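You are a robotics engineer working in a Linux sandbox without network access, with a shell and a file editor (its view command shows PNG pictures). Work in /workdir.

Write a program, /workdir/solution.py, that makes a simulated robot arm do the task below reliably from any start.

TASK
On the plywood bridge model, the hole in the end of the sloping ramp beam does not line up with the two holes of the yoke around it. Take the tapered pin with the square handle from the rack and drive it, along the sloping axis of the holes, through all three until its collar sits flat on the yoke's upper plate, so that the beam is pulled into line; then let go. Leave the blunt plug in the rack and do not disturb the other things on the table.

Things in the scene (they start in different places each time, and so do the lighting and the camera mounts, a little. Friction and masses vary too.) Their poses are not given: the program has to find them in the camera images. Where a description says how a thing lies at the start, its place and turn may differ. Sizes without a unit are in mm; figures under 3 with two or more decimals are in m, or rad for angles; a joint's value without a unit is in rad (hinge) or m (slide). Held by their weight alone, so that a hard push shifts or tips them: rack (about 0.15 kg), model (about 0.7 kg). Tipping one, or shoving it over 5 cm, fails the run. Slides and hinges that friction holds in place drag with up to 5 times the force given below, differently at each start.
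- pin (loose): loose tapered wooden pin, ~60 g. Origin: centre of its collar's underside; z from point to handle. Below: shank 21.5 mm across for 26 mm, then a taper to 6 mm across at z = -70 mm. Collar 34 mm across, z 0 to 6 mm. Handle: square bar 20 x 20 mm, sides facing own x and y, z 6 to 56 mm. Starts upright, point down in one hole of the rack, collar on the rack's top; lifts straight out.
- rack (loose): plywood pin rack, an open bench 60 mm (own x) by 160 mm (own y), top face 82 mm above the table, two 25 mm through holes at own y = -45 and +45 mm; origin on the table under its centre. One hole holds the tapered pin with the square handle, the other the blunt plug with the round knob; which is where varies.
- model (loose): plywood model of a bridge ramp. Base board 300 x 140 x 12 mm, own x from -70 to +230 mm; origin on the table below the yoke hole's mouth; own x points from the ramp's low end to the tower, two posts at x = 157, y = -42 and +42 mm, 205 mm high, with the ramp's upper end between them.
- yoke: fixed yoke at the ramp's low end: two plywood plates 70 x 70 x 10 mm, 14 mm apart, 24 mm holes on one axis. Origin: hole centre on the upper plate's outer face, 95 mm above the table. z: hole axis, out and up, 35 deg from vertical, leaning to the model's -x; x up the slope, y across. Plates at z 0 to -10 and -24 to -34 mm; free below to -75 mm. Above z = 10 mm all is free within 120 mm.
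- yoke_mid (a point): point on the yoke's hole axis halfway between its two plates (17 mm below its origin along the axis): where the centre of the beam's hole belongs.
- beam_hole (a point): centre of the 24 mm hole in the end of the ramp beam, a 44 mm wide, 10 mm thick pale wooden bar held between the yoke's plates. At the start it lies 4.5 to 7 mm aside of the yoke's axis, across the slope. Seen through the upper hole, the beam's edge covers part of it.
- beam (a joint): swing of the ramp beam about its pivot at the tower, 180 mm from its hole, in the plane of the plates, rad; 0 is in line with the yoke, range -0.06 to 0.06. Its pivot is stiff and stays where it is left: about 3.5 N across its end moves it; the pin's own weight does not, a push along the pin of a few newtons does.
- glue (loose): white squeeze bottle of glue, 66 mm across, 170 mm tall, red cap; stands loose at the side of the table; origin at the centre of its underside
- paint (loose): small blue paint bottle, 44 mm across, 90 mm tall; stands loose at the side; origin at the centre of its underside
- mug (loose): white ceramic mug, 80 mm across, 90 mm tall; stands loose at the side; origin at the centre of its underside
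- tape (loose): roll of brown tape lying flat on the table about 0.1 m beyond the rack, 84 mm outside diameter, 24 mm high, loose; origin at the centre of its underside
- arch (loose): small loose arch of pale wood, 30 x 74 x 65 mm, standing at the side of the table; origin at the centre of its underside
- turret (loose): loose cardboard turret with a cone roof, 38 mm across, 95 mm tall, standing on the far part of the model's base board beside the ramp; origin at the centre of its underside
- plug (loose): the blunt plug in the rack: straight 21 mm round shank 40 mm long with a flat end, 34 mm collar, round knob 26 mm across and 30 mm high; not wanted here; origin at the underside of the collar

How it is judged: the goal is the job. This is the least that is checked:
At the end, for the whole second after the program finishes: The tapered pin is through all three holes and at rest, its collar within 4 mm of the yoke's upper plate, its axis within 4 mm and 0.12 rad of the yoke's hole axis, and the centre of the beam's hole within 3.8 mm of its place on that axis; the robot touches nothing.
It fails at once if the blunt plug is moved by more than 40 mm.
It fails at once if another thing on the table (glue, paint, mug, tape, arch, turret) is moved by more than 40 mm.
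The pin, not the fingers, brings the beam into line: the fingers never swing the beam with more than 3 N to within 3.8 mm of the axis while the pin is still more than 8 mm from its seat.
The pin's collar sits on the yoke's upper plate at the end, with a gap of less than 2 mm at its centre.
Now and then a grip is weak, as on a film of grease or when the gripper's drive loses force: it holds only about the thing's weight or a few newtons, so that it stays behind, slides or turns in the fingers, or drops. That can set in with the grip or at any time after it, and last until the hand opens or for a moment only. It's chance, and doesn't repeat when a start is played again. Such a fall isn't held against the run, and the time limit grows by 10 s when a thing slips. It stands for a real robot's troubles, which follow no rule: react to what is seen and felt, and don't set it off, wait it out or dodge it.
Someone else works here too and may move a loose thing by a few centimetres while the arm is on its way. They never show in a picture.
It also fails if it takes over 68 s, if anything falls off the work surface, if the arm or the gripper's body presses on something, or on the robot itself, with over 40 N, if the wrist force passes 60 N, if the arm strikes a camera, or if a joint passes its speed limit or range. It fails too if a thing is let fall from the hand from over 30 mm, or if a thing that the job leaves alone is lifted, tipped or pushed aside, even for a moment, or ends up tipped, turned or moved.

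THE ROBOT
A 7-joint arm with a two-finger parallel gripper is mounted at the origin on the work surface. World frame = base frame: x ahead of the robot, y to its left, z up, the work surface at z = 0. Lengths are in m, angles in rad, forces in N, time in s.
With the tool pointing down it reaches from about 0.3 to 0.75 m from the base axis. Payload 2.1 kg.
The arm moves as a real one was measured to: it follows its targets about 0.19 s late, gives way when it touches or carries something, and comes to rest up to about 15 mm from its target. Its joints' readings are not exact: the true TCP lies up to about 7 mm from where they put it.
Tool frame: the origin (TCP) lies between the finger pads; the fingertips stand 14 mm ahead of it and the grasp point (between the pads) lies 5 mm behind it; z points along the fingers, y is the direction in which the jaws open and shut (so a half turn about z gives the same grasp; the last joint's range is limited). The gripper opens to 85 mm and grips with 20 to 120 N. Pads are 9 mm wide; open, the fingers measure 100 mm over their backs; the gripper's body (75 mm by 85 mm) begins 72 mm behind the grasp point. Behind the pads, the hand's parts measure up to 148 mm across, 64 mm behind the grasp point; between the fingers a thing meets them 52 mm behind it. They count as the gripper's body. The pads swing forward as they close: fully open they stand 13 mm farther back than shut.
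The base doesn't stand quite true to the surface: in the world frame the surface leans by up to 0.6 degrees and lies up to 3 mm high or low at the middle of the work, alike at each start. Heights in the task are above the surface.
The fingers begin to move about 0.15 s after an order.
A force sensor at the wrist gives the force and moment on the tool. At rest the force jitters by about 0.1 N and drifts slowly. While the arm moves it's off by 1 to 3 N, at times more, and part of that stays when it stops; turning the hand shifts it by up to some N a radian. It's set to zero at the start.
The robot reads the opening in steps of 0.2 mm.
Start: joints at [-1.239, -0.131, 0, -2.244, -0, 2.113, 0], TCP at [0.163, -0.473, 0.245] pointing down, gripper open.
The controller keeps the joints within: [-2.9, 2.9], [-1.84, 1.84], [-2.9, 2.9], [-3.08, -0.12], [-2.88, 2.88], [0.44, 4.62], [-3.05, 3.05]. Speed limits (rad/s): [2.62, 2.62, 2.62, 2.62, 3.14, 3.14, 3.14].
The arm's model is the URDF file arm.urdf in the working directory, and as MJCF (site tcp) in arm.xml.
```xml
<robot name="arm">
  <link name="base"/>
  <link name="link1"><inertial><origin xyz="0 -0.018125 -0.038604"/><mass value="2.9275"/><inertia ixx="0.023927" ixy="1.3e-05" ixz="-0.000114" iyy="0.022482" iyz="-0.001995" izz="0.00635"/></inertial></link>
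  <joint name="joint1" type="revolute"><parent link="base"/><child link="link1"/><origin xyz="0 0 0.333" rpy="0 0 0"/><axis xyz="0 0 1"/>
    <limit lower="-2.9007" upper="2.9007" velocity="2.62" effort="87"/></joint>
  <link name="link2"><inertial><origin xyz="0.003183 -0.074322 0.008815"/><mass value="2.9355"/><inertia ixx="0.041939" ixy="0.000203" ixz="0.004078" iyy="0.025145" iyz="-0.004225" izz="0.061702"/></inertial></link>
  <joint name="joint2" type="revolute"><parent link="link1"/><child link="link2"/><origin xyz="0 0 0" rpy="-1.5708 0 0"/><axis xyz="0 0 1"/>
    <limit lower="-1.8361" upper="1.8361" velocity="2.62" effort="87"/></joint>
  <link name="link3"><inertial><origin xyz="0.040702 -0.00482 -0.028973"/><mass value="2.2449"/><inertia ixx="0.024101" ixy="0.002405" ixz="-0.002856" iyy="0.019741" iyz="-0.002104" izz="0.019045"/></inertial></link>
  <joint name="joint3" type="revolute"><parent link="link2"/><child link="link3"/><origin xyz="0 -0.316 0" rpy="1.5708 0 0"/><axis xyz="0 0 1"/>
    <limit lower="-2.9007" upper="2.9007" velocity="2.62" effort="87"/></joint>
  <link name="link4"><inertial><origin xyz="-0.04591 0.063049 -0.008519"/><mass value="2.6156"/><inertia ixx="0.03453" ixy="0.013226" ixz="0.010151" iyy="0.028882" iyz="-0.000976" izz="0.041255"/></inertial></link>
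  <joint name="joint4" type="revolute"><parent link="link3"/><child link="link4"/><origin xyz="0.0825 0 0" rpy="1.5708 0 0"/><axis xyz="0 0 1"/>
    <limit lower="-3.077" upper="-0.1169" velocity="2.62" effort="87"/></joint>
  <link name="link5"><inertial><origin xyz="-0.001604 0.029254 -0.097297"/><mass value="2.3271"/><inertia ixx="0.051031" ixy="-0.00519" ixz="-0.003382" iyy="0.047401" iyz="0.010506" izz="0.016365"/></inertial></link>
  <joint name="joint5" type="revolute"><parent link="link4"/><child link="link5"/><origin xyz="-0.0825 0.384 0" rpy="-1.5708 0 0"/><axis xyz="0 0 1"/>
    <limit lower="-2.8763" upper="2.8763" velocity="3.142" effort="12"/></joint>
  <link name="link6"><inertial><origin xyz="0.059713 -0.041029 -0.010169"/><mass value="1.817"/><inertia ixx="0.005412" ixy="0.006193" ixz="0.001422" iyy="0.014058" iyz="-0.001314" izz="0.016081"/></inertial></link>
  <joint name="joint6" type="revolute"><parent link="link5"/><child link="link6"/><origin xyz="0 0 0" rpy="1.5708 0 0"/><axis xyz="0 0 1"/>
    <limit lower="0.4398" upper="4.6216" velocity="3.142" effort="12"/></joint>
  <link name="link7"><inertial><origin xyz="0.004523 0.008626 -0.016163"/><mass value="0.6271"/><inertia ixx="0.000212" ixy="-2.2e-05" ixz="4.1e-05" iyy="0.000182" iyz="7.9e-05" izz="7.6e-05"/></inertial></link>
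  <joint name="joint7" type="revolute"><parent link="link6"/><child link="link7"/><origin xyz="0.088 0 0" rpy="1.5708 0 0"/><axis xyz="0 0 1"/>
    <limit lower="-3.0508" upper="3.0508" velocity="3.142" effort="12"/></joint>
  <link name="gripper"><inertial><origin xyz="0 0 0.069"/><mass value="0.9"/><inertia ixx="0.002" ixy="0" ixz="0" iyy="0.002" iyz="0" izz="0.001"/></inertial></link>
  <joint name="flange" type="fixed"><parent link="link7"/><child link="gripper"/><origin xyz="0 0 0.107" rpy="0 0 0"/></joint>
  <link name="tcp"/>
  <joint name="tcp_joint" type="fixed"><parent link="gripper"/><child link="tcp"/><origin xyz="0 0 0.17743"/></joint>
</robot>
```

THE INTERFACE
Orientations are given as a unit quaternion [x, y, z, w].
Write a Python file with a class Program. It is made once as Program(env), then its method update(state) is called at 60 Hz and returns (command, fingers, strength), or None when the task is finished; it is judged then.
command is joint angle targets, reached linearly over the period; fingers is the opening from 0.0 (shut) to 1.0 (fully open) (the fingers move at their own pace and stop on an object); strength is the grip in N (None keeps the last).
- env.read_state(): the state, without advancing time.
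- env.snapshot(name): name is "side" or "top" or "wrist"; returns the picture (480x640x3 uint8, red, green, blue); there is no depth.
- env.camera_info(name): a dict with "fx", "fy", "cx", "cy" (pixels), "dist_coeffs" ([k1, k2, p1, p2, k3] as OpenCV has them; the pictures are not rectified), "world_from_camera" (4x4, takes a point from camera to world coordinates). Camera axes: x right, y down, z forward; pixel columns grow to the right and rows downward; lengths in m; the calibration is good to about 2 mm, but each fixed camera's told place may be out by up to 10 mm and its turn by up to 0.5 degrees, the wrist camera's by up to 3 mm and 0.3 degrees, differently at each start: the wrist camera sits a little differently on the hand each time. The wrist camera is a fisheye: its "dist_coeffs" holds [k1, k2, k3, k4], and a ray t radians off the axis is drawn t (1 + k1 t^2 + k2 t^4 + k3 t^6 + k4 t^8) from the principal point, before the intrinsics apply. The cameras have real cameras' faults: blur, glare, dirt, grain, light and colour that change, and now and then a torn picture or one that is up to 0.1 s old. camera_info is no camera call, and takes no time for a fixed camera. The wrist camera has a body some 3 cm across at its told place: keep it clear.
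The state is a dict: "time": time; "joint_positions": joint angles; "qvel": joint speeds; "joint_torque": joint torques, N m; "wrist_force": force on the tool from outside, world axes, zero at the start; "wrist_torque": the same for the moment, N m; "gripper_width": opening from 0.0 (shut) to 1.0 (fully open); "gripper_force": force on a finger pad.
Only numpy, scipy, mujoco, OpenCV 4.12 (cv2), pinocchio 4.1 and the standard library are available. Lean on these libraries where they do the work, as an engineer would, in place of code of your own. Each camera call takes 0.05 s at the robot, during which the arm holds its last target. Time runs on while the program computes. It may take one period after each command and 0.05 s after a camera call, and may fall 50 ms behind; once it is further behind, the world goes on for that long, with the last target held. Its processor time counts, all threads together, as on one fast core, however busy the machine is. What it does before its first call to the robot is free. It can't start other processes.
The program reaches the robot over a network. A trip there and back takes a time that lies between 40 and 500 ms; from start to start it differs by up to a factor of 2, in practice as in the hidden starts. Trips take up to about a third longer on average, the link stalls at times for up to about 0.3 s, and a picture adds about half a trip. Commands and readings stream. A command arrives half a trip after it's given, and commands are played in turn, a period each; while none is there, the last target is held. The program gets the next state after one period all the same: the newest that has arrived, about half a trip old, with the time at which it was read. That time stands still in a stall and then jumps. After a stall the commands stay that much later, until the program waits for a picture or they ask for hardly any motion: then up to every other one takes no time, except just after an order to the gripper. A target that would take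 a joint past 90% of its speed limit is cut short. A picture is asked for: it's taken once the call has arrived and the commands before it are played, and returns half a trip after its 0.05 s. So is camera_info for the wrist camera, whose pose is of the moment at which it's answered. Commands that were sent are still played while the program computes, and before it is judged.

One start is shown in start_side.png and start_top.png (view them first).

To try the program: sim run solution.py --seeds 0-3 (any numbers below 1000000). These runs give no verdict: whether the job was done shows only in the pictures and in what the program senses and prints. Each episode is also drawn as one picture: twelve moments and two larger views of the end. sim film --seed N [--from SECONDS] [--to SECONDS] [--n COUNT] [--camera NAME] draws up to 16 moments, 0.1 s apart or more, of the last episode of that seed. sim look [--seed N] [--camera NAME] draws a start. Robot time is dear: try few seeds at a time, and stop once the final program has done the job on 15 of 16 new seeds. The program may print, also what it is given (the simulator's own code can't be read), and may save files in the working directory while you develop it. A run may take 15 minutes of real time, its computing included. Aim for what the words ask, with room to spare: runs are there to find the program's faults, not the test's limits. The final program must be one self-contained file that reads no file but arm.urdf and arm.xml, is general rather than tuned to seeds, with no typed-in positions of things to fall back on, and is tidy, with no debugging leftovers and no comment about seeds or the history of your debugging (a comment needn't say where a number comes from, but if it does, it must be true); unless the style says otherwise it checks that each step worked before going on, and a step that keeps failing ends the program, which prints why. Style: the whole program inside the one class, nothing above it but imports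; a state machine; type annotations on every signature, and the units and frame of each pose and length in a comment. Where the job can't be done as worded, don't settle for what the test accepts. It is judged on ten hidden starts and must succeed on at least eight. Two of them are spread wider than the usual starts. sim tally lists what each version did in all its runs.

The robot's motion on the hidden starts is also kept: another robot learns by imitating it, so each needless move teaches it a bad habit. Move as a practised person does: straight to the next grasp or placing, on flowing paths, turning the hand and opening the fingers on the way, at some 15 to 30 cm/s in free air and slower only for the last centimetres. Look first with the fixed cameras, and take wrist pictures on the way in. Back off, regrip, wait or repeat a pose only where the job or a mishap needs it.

View /workdir/start_side.png

View /workdir/start_top.png

```bash
cd /workdir; ls -la; cat arm.xml; sim --help; sim run --help; sim look --help; sim film --help; nproc; python -V
```

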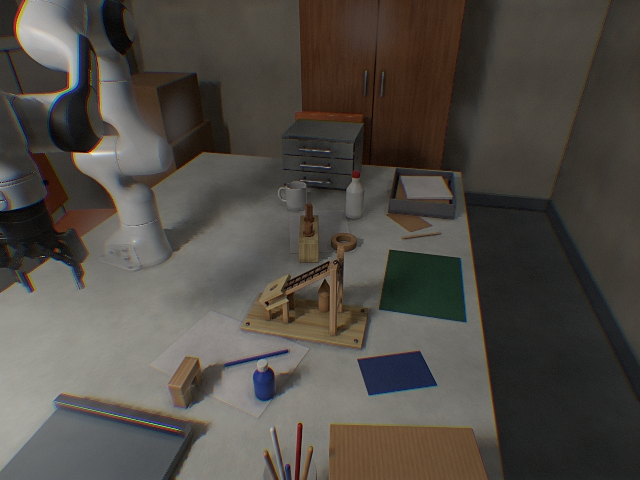

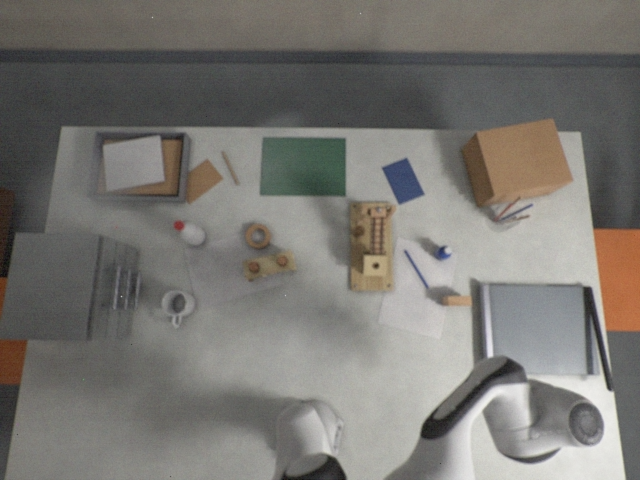

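```text
total 844
drwxr-xr-x  3 agent agent   4096 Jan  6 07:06 .
drwxr-xr-x 23 root  root    4096 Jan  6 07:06 ..
-rw-r--r--  1 agent agent   3549 Jan  1  1970 arm.urdf
-rw-r--r--  1 agent agent   2520 Jan  1  1970 arm.xml
drwxr-xr-x  2 agent agent   4096 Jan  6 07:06 pics
-rw-r--r--  1 agent agent 412514 Jan  1  1970 start_side.png
-rw-r--r--  1 agent agent 429097 Jan  1  1970 start_top.png
<mujoco model="arm">
  <compiler angle="radian" eulerseq="XYZ"/>
  <worldbody>
    <body name="link1" pos="0 0 0.333" euler="0 0 0">
      <joint name="joint1" axis="0 0 1" range="-2.9007 2.9007" armature="0.186"/>
      <inertial pos="0 -0.018125 -0.038604" mass="2.9275" fullinertia="0.023927 0.022482 0.00635 1.3e-05 -0.000114 -0.001995"/>
      <body name="link2" pos="0 0 0" euler="-1.5708 0 0">
        <joint name="joint2" axis="0 0 1" range="-1.8361 1.8361" armature="0.12"/>
        <inertial pos="0.003183 -0.074322 0.008815" mass="2.9355" fullinertia="0.041939 0.025145 0.061702 0.000203 0.004078 -0.004225"/>
        <body name="link3" pos="0 -0.316 0" euler="1.5708 0 0">
          <joint name="joint3" axis="0 0 1" range="-2.9007 2.9007" armature="0.113"/>
          <inertial pos="0.040702 -0.00482 -0.028973" mass="2.2449" fullinertia="0.024101 0.019741 0.019045 0.002405 -0.002856 -0.002104"/>
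          <body name="link4" pos="0.0825 0 0" euler="1.5708 0 0">
            <joint name="joint4" axis="0 0 1" range="-3.077 -0.1169" armature="0.0824"/>
            <inertial pos="-0.04591 0.063049 -0.008519" mass="2.6156" fullinertia="0.03453 0.028882 0.041255 0.013226 0.010151 -0.000976"/>
            <body name="link5" pos="-0.0825 0.384 0" euler="-1.5708 0 0">
              <joint name="joint5" axis="0 0 1" range="-2.8763 2.8763" armature="0.0737"/>
              <inertial pos="-0.001604 0.029254 -0.097297" mass="2.3271" fullinertia="0.051031 0.047401 0.016365 -0.00519 -0.003382 0.010506"/>
              <body name="link6" pos="0 0 0" euler="1.5708 0 0">
                <joint name="joint6" axis="0 0 1" range="0.4398 4.6216" armature="0.0347"/>
                <inertial pos="0.059713 -0.041029 -0.010169" mass="1.817" fullinertia="0.005412 0.014058 0.016081 0.006193 0.001422 -0.001314"/>
                <body name="link7" pos="0.088 0 0" euler="1.5708 0 0">
                  <joint name="joint7" axis="0 0 1" range="-3.0508 3.0508" armature="0.0344"/>
                  <inertial pos="0.004523 0.008626 -0.016163" mass="0.6271" fullinertia="0.000212 0.000182 7.6e-05 -2.2e-05 4.1e-05 7.9e-05"/>
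                  <body name="gripper" pos="0 0 0.107" euler="0 0 0">
                    <inertial pos="0 0 0.069" mass="0.9" diaginertia="0.002 0.002 0.001"/>
                    <site name="tcp" pos="0 0 0.17743"/>
                  </body>
                </body>
              </body>
            </body>
          </body>
        </body>
      </body>
    </body>
  </worldbody>
</mujoco>usage: sim [-h] {run,look,film,tally} ...

positional arguments:
  {run,look,film,tally}

options:
  -h, --help            show this help message and exit
usage: sim run [-h] [--seeds SEEDS] [--film] program

positional arguments:
  program

options:
  -h, --help     show this help message and exit
  --seeds SEEDS
  --film
usage: sim look [-h] [--seed SEED] [--camera CAMERA]

options:
  -h, --help       show this help message and exit
  --seed SEED
  --camera CAMERA
usage: sim film [-h] [--seed SEED] [--from START] [--to STOP] [--n N]
                [--camera CAMERA]

options:
  -h, --help       show this help message and exit
  --seed SEED
  --from START
  --to STOP
  --n N
  --camera CAMERA
4
Python 3.13.15
```

```bash
cd /workdir; for s in 0 1 2 3 4 5; do sim look --seed $s; done; sim look --seed 0 --camera wrist; ls -la pics; sim tally; pip list 2>/dev/null
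```

```text
picture: /workdir/pics/look_1.png
picture: /workdir/pics/look_2.png
picture: /workdir/pics/look_3.png
picture: /workdir/pics/look_4.png
picture: /workdir/pics/look_5.png
picture: /workdir/pics/look_6.png
picture: /workdir/pics/look_7.png
total 3072
drwxr-xr-x 2 agent agent   4096 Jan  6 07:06 .
drwxr-xr-x 3 agent agent   4096 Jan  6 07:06 ..
-rw-r--r-- 1 agent agent 420480 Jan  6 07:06 look_1.png
-rw-r--r-- 1 agent agent 435789 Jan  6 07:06 look_2.png
-rw-r--r-- 1 agent agent 428032 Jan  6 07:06 look_3.png
-rw-r--r-- 1 agent agent 441888 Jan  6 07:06 look_4.png
-rw-r--r-- 1 agent agent 582397 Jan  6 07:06 look_5.png
-rw-r--r-- 1 agent agent 435060 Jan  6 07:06 look_6.png
-rw-r--r-- 1 agent agent 379715 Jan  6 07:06 look_7.png
no runs yet
```

```bash
cd /workdir; for s in 0 1 2 3 4 5 6 7 8 9 10 11; do sim look --seed $s --camera top | awk '{print $2}' | xargs -I{} mv {} pics/top_$s.png; sim look --seed $s --camera side | awk '{print $2}' | xargs -I{} mv {} pics/side_$s.png; done; python -c "
import cv2,numpy as np
for c in ['top','side']:
  im=[cv2.imread(f'pics/{c}_{s}.png') for s in range(12)]
  print(im[0].shape)
  cv2.imwrite(f'pics/m_{c}.png',np.vstack([np.hstack(im[i*3:i*3+3]) for i in range(4)]))
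"
```

View /workdir/pics/m_top.png

View /workdir/pics/m_side.png

View /workdir/pics/look_7.png

```text
(480, 640, 3)
(480, 640, 3)
```

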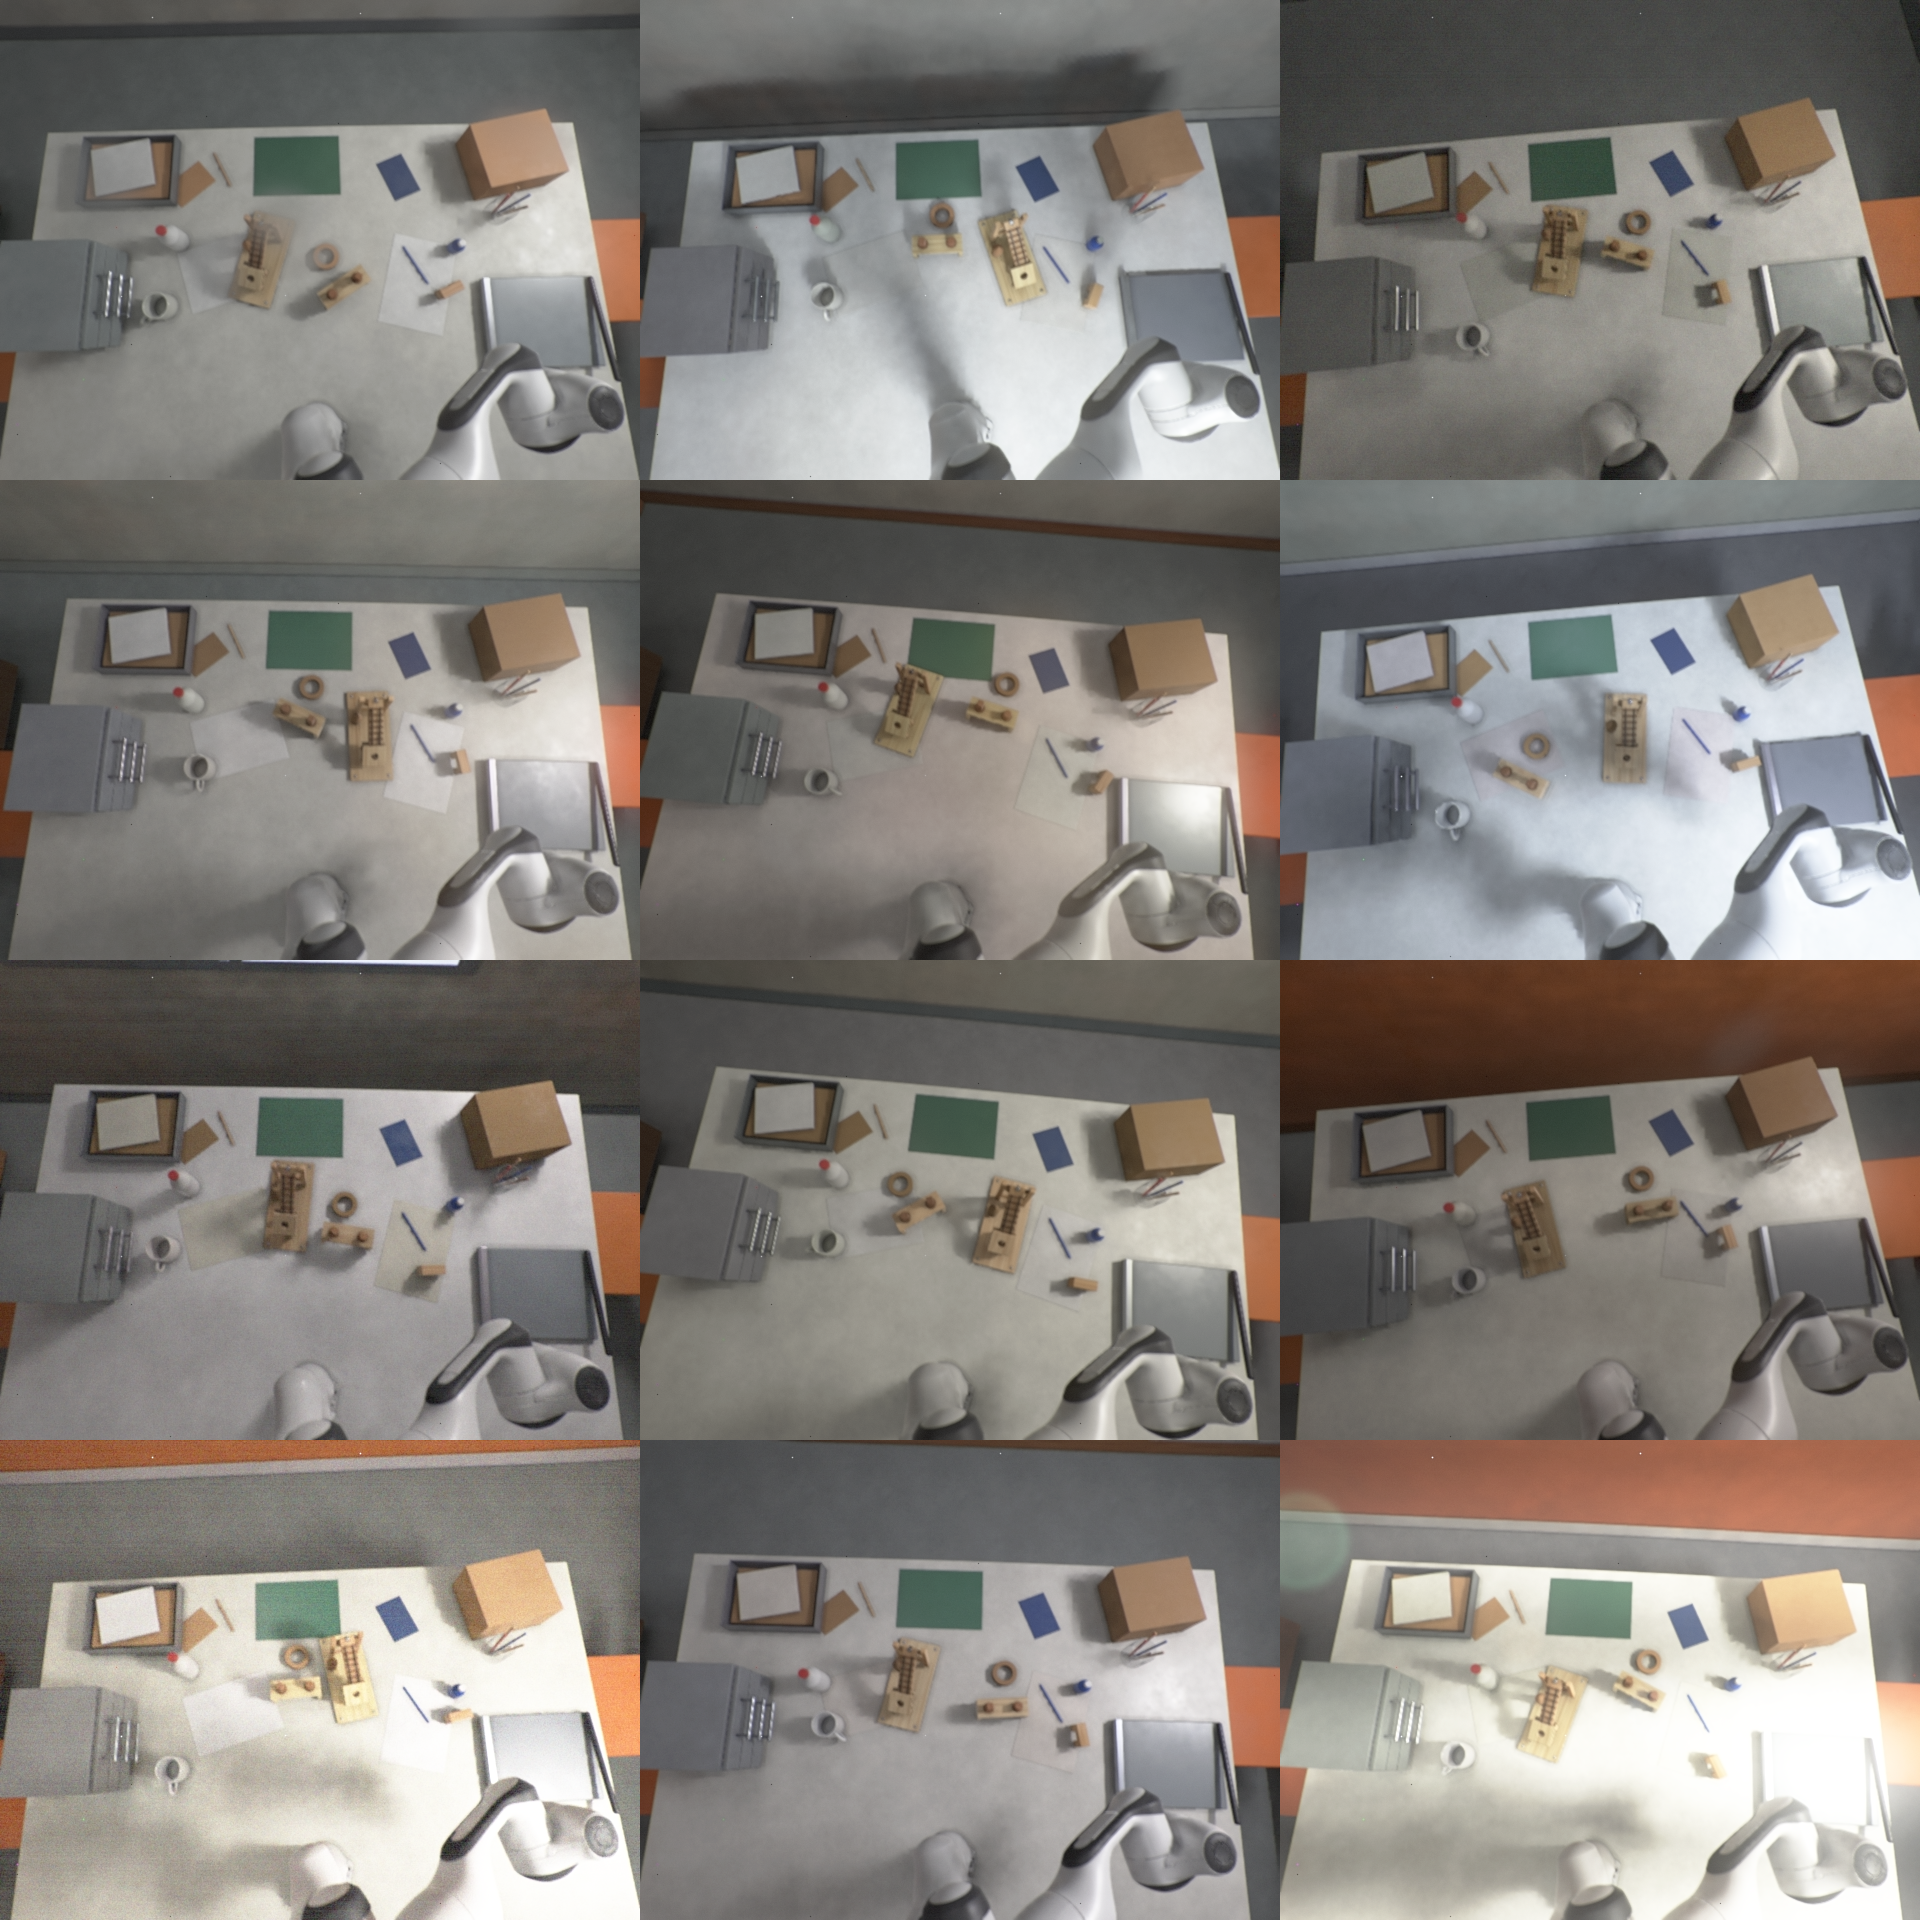

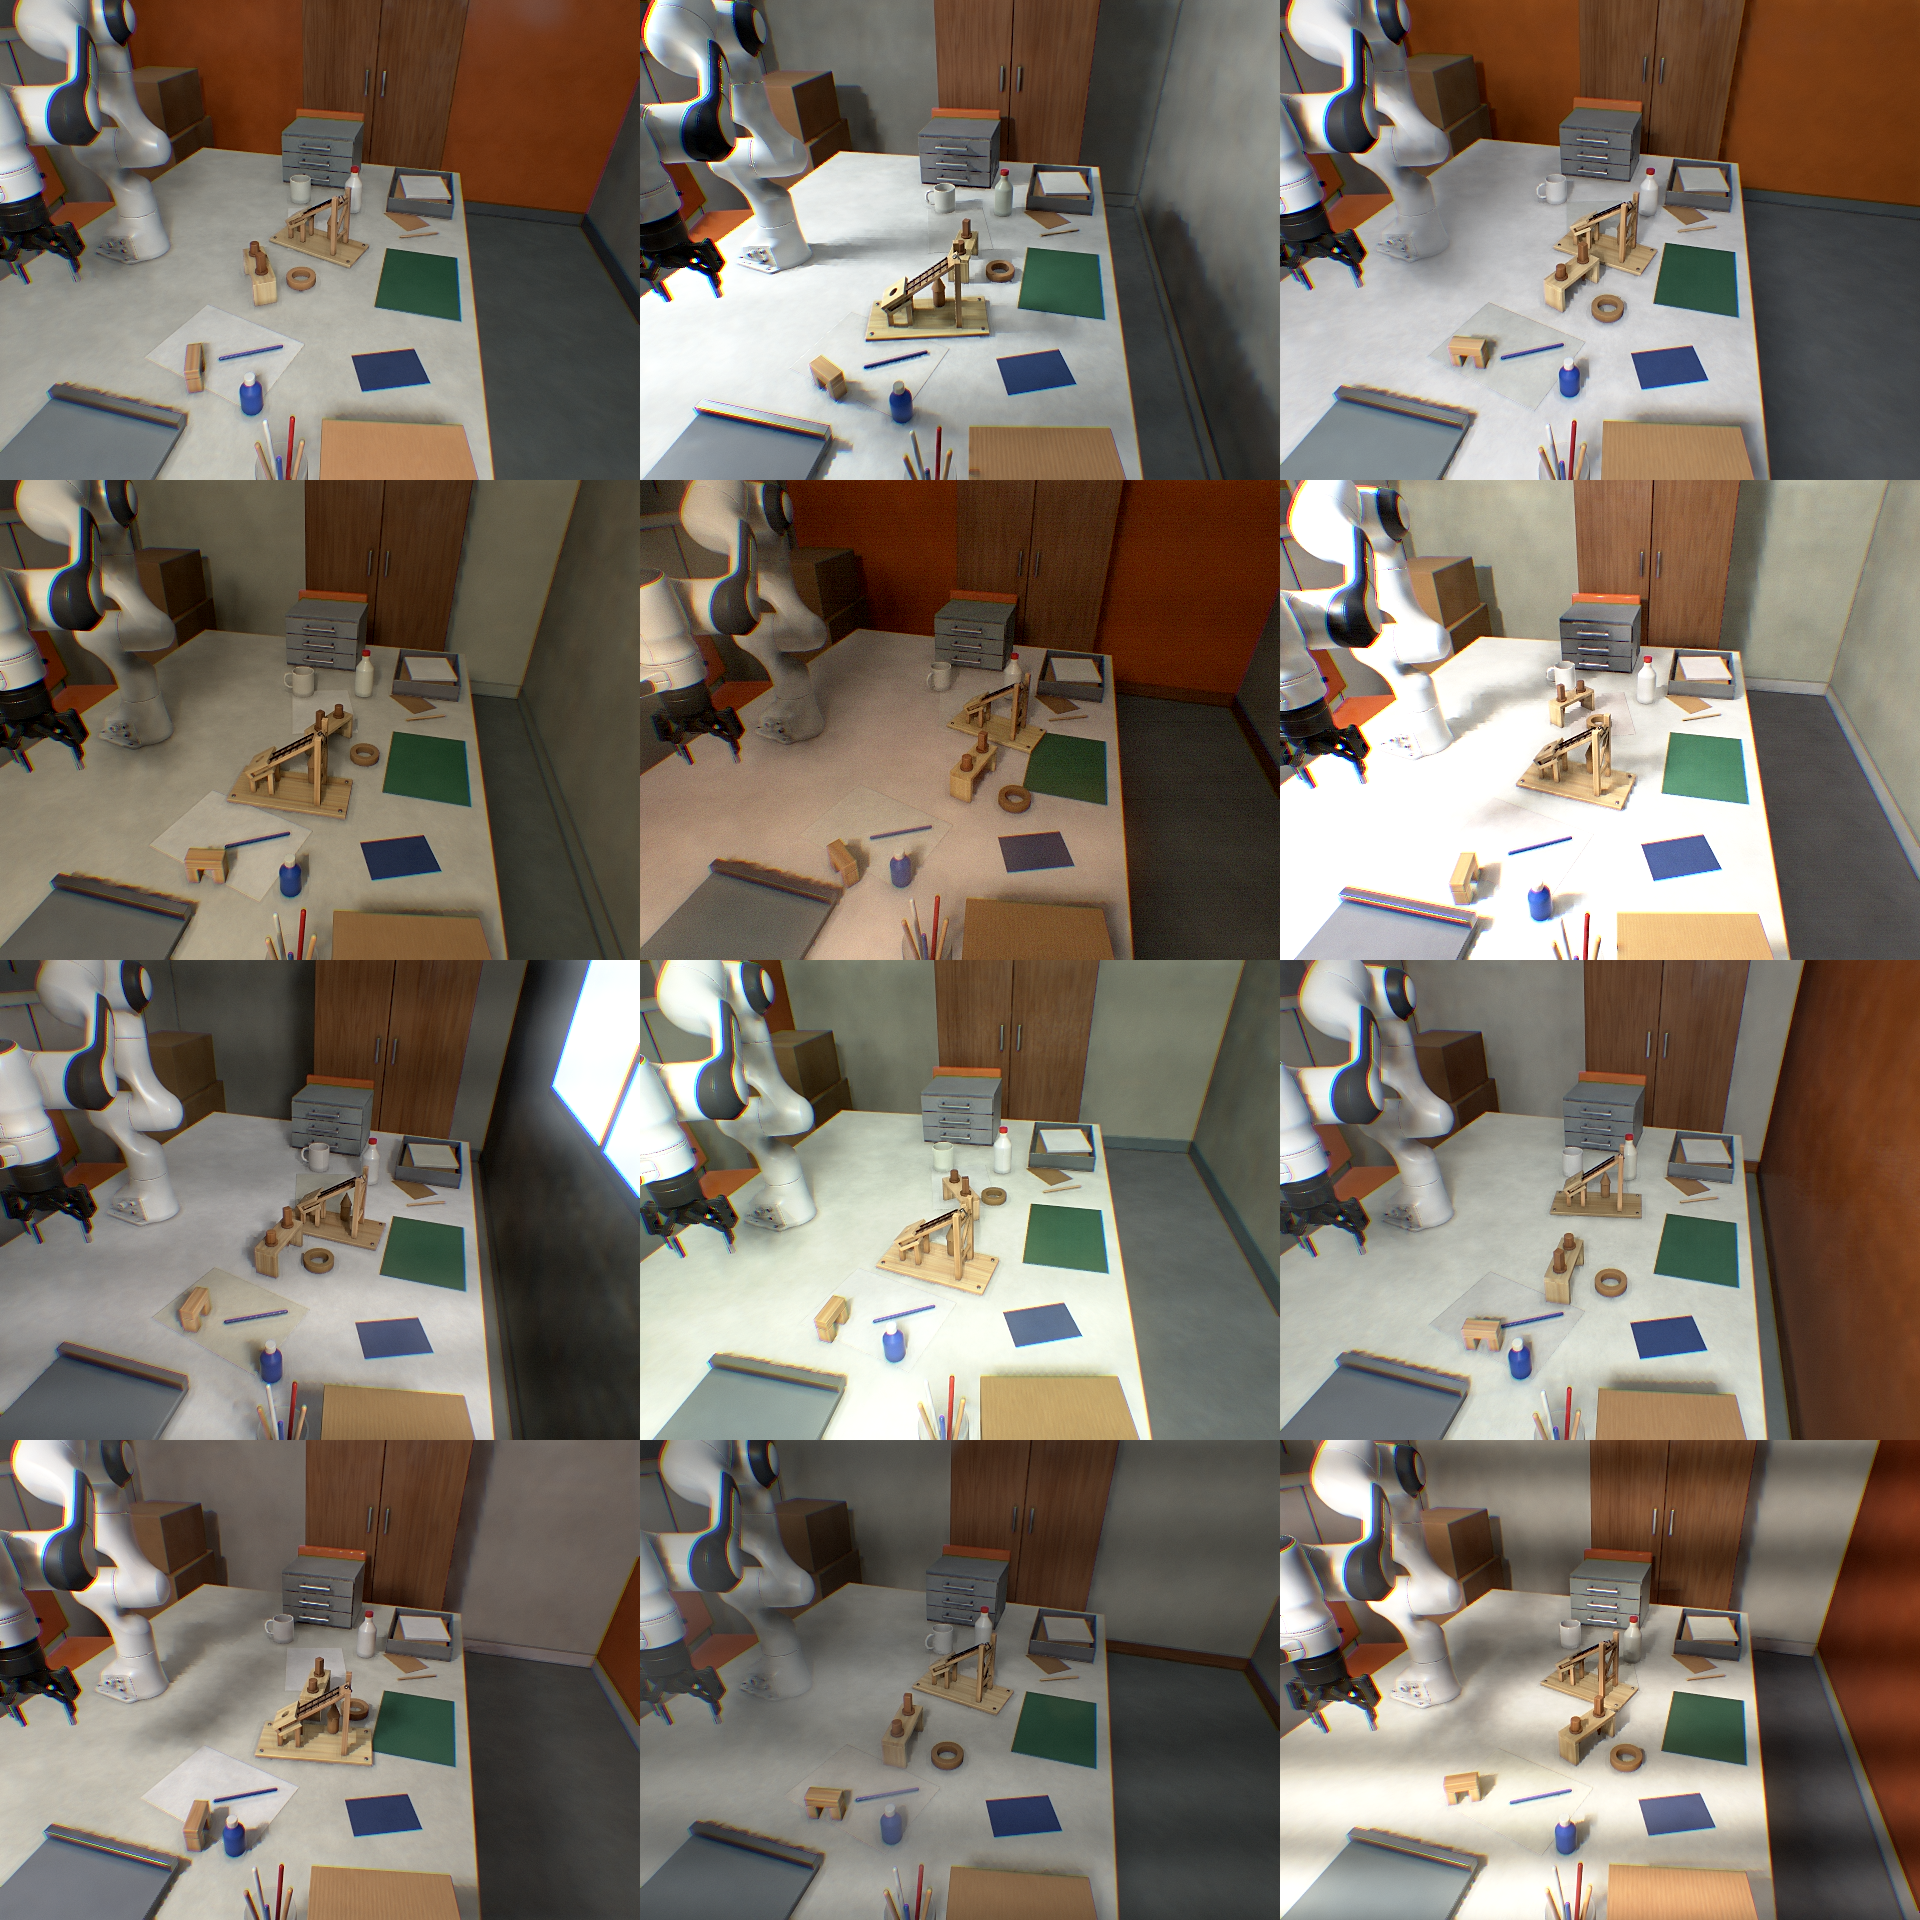

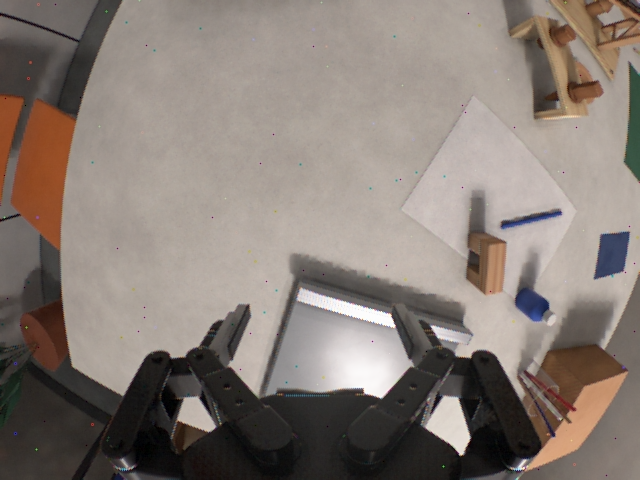

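```bash
mkdir -p /workdir/dev/d0; cd /workdir; cat > dev/grab.py <<'E'
import numpy as np, pickle, time, os
class Program:
    def __init__(s, env):
        s.env=env
    def update(s, st):
        d={'state':st}
        for n in ['top','side','wrist']:
            t0=s.env.read_state()['time']
            d[n]=(s.env.snapshot(n), s.env.camera_info(n))
            print(n, t0, s.env.read_state()['time'])
        k=len(os.listdir('/workdir/dev/d0'))
        pickle.dump(d,open(f'/workdir/dev/d0/{time.time():.3f}.pkl','wb'))
        if k==0: print(st,[d[n][1] for n in ['top','side','wrist']])
        return None
E
time sim run dev/grab.py --seeds 0-1; ls dev/d0
```

```text
seed 0: ran (2.57 s)
  peaks (forces smoothed over 0.04 s; joint_speed as a share of its limit): {'wrist_N': 0.04, 'joint_speed': 0.0}
  printed:
    top 0.0 0.2583
    side 0.2583 0.6167
    wrist 0.6167 1.175
seed 1: ran (2.05 s)
  peaks (forces smoothed over 0.04 s; joint_speed as a share of its limit): {'wrist_N': 0.03, 'joint_speed': 0.0}
  printed:
    top 0.0 0.1583
    side 0.1583 0.375
    wrist 0.375 0.7
    {'time': 0.0, 'joint_positions': array([-1.23899940e+00, -1.30102868e-01,  6.73227721e-07, -2.24390803e+00,
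            8.66626019e-07,  2.11254150e+00, -1.46715302e-06]), 'qvel': array([-0.00198752, -0.00039669,  0.00245346,  0.00174725,  0.00146954,
            0.00187954,  0.00080147]), 'joint_torque': array([  0.0754581 , -26.62577473,  -0.02776638,  23.20683336,
             0.68852825,   2.3929878 ,   0.06844747]), 'wrist_force': array([0., 0., 0.]), 'wrist_torque': array([ 0.00523596, -0.01197963,  0.00354429]), 'gripper_force': 0.0, 'gripper_width': 1.0012997658079625} [{'fx': 391.31, 'fy': 390.74, 'cx': 316.67, 'cy': 237.13, 'dist_coeffs': array([-0.05383,  0.0624 ,  0.00013,  0.00065, -0.02057]), 'world_from_camera': array([[-0.03838642, -0.9734207 ,  0.22578447,  0.29006064],
           [-0.99925176,  0.03846353, -0.00405917,  0.01187409],
           [-0.00473319, -0.22577134, -0.97416882,  1.29248101],
           [ 0.        ,  0.        ,  0.        ,  1.        ]])}, {'fx': 415.0733333333333, 'fy': 415.0733333333333, 'cx': 319.5, 'cy': 239.5, 'dist_coeffs': array([-0.,  0.,  0.,  0.,  0.]), 'world_from_camera': array([[ 0.97496305,  0.09457101, -0.20125452,  0.79801297],
           [ 0.22064636, -0.52380656,  0.82276478, -0.94131881],
           [-0.02760874, -0.84657133, -0.53155878,  0.7322327 ],
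           [ 0.        ,  0.        ,  0.        ,  1.        ]])}, {'fx': 299.90000000000003, 'fy': 299.96, 'cx': 322.62, 'cy': 251.208, 'dist_coeffs': array([-2.25e-02,  9.90e-04, -1.69e-03, -3.00e-05]), 'world_from_camera': array([[ 9.45384966e-01,  3.12021253e-01,  9.42868181e-02,
             1.37974378e-01],
           [ 3.25955246e-01, -9.04376259e-01, -2.75421058e-01,
            -3.94078612e-01],
           [-6.66463779e-04,  2.91112211e-01, -9.56688683e-01,
             4.03869425e-01],
           [ 0.00000000e+00,  0.00000000e+00,  0.00000000e+00,
             1.00000000e+00]])}]
2 run
1799219246.099.pkl
1799219246.964.pkl

real	0m3.945s
user	0m0.017s
sys	0m0.012s
```

```bash
cd /workdir; sim run dev/grab.py --seeds 2-19 | grep -E "seed|wrist " | paste - - - | cut -c1-30,140-; python - <<'E'
import pickle,glob,numpy as np,mujoco
np.set_printoptions(precision=4,suppress=True,linewidth=150)
m=mujoco.MjModel.from_xml_path('arm.xml');d=mujoco.MjData(m)
for f in sorted(glob.glob('dev/d0/*.pkl')):
    D=pickle.load(open(f,'rb'))
    d.qpos[:]=D['state']['joint_positions'];mujoco.mj_kinematics(m,d)
    T=np.eye(4);T[:3,:3]=d.site_xmat[0].reshape(3,3);T[:3,3]=d.site_xpos[0]
    X=np.linalg.inv(T)@D['wrist'][1]['world_from_camera']
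    print(X[:3,3],X[:3,2],X[:3,0],D['wrist'][1]['fx'],D['wrist'][1]['cx'],D['top'][1]['world_from_camera'][:3,3])
print(T)
E
```

```text
seed 2: ran (2.05 s)	    wrist
    wrist 0.4333 0.8333	seed 4
seed 5: ran (2.28 s)	    wrist
    wrist 0.4833 0.9167	seed 7
seed 8: ran (2.58 s)	    wrist
    wrist 0.5333 1.0583	seed 1
seed 11: ran (2.58 s)	    wris
    wrist 0.5083 0.9667	seed 1
seed 14: ran (2.51 s)	    wris
    wrist 0.575 1.125	seed 16:
seed 17: ran (2.13 s)	    wris
    wrist 0.425 0.8167	seed 19
[-0.0825 -0.0021 -0.1591] [0.2923 0.0006 0.9563] [-0.0002 -1.      0.0007] 299.90000000000003 322.62 [0.2901 0.0119 1.2925]
[-0.0825 -0.0021 -0.1591] [0.2923 0.0006 0.9563] [-0.0002 -1.      0.0007] 299.90000000000003 322.62 [ 0.3125 -0.0003  1.2747]
[-0.0825 -0.0021 -0.1591] [0.2923 0.0006 0.9563] [-0.0002 -1.      0.0007] 299.90000000000003 322.62 [0.305  0.027  1.3021]
[-0.0825 -0.0021 -0.1591] [0.2923 0.0006 0.9563] [-0.0002 -1.      0.0007] 299.90000000000003 322.62 [0.3176 0.0104 1.3023]
[-0.0825 -0.0021 -0.1591] [0.2923 0.0006 0.9563] [-0.0002 -1.      0.0007] 299.90000000000003 322.62 [ 0.2919 -0.0018  1.2942]
[-0.0825 -0.0021 -0.1591] [0.2923 0.0006 0.9563] [-0.0002 -1.      0.0007] 299.90000000000003 322.62 [0.3021 0.0223 1.2829]
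[-0.0825 -0.0021 -0.1591] [0.2923 0.0006 0.9563] [-0.0002 -1.      0.0007] 299.90000000000003 322.62 [0.2858 0.0002 1.2776]
[-0.0825 -0.0021 -0.1591] [0.2923 0.0006 0.9563] [-0.0002 -1.      0.0007] 299.90000000000003 322.62 [ 0.3275 -0.0026  1.2883]
[-0.0825 -0.0021 -0.1591] [0.2923 0.0006 0.9563] [-0.0002 -1.      0.0007] 299.90000000000003 322.62 [0.305  0.0122 1.2991]
[-0.0825 -0.0021 -0.1591] [0.2923 0.0006 0.9563] [-0.0002 -1.      0.0007] 299.90000000000003 322.62 [0.324  0.0171 1.2917]
[-0.0825 -0.0021 -0.1591] [0.2923 0.0006 0.9563] [-0.0002 -1.      0.0007] 299.90000000000003 322.62 [ 0.3293 -0.0014  1.3037]
[-0.0825 -0.0021 -0.1591] [0.2923 0.0006 0.9563] [-0.0002 -1.      0.0007] 299.90000000000003 322.62 [0.2969 0.0024 1.3047]
[-0.0825 -0.0021 -0.1591] [0.2923 0.0006 0.9563] [-0.0002 -1.      0.0007] 299.90000000000003 322.62 [0.3096 0.0176 1.2859]
[-0.0825 -0.0021 -0.1591] [0.2923 0.0006 0.9563] [-0.0002 -1.      0.0007] 299.90000000000003 322.62 [0.3264 0.0092 1.3024]
[-0.0825 -0.0021 -0.1591] [0.2923 0.0006 0.9563] [-0.0002 -1.      0.0007] 299.90000000000003 322.62 [0.3227 0.0137 1.292 ]
[-0.0825 -0.0021 -0.1591] [0.2923 0.0006 0.9563] [-0.0002 -1.      0.0007] 299.90000000000003 322.62 [0.3018 0.0141 1.3008]
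[-0.0825 -0.0021 -0.1591] [0.2923 0.0006 0.9563] [-0.0002 -1.      0.0007] 299.90000000000003 322.62 [ 0.3001 -0.0121  1.2971]
[-0.0825 -0.0021 -0.1591] [0.2923 0.0006 0.9563] [-0.0002 -1.      0.0007] 299.90000000000003 322.62 [0.3278 0.0238 1.2834]
[-0.0825 -0.0021 -0.1591] [0.2923 0.0006 0.9563] [-0.0002 -1.      0.0007] 299.90000000000003 322.62 [ 0.3139 -0.0071  1.2937]
[-0.0825 -0.0021 -0.1591] [0.2923 0.0006 0.9563] [-0.0002 -1.      0.0007] 299.90000000000003 322.62 [0.3277 0.0052 1.2914]
[[ 0.3257 -0.9455 -0.0004  0.1628]
 [-0.9455 -0.3257  0.0012 -0.4726]
 [-0.0013 -0.     -1.      0.2447]
 [ 0.      0.      0.      1.    ]]
```

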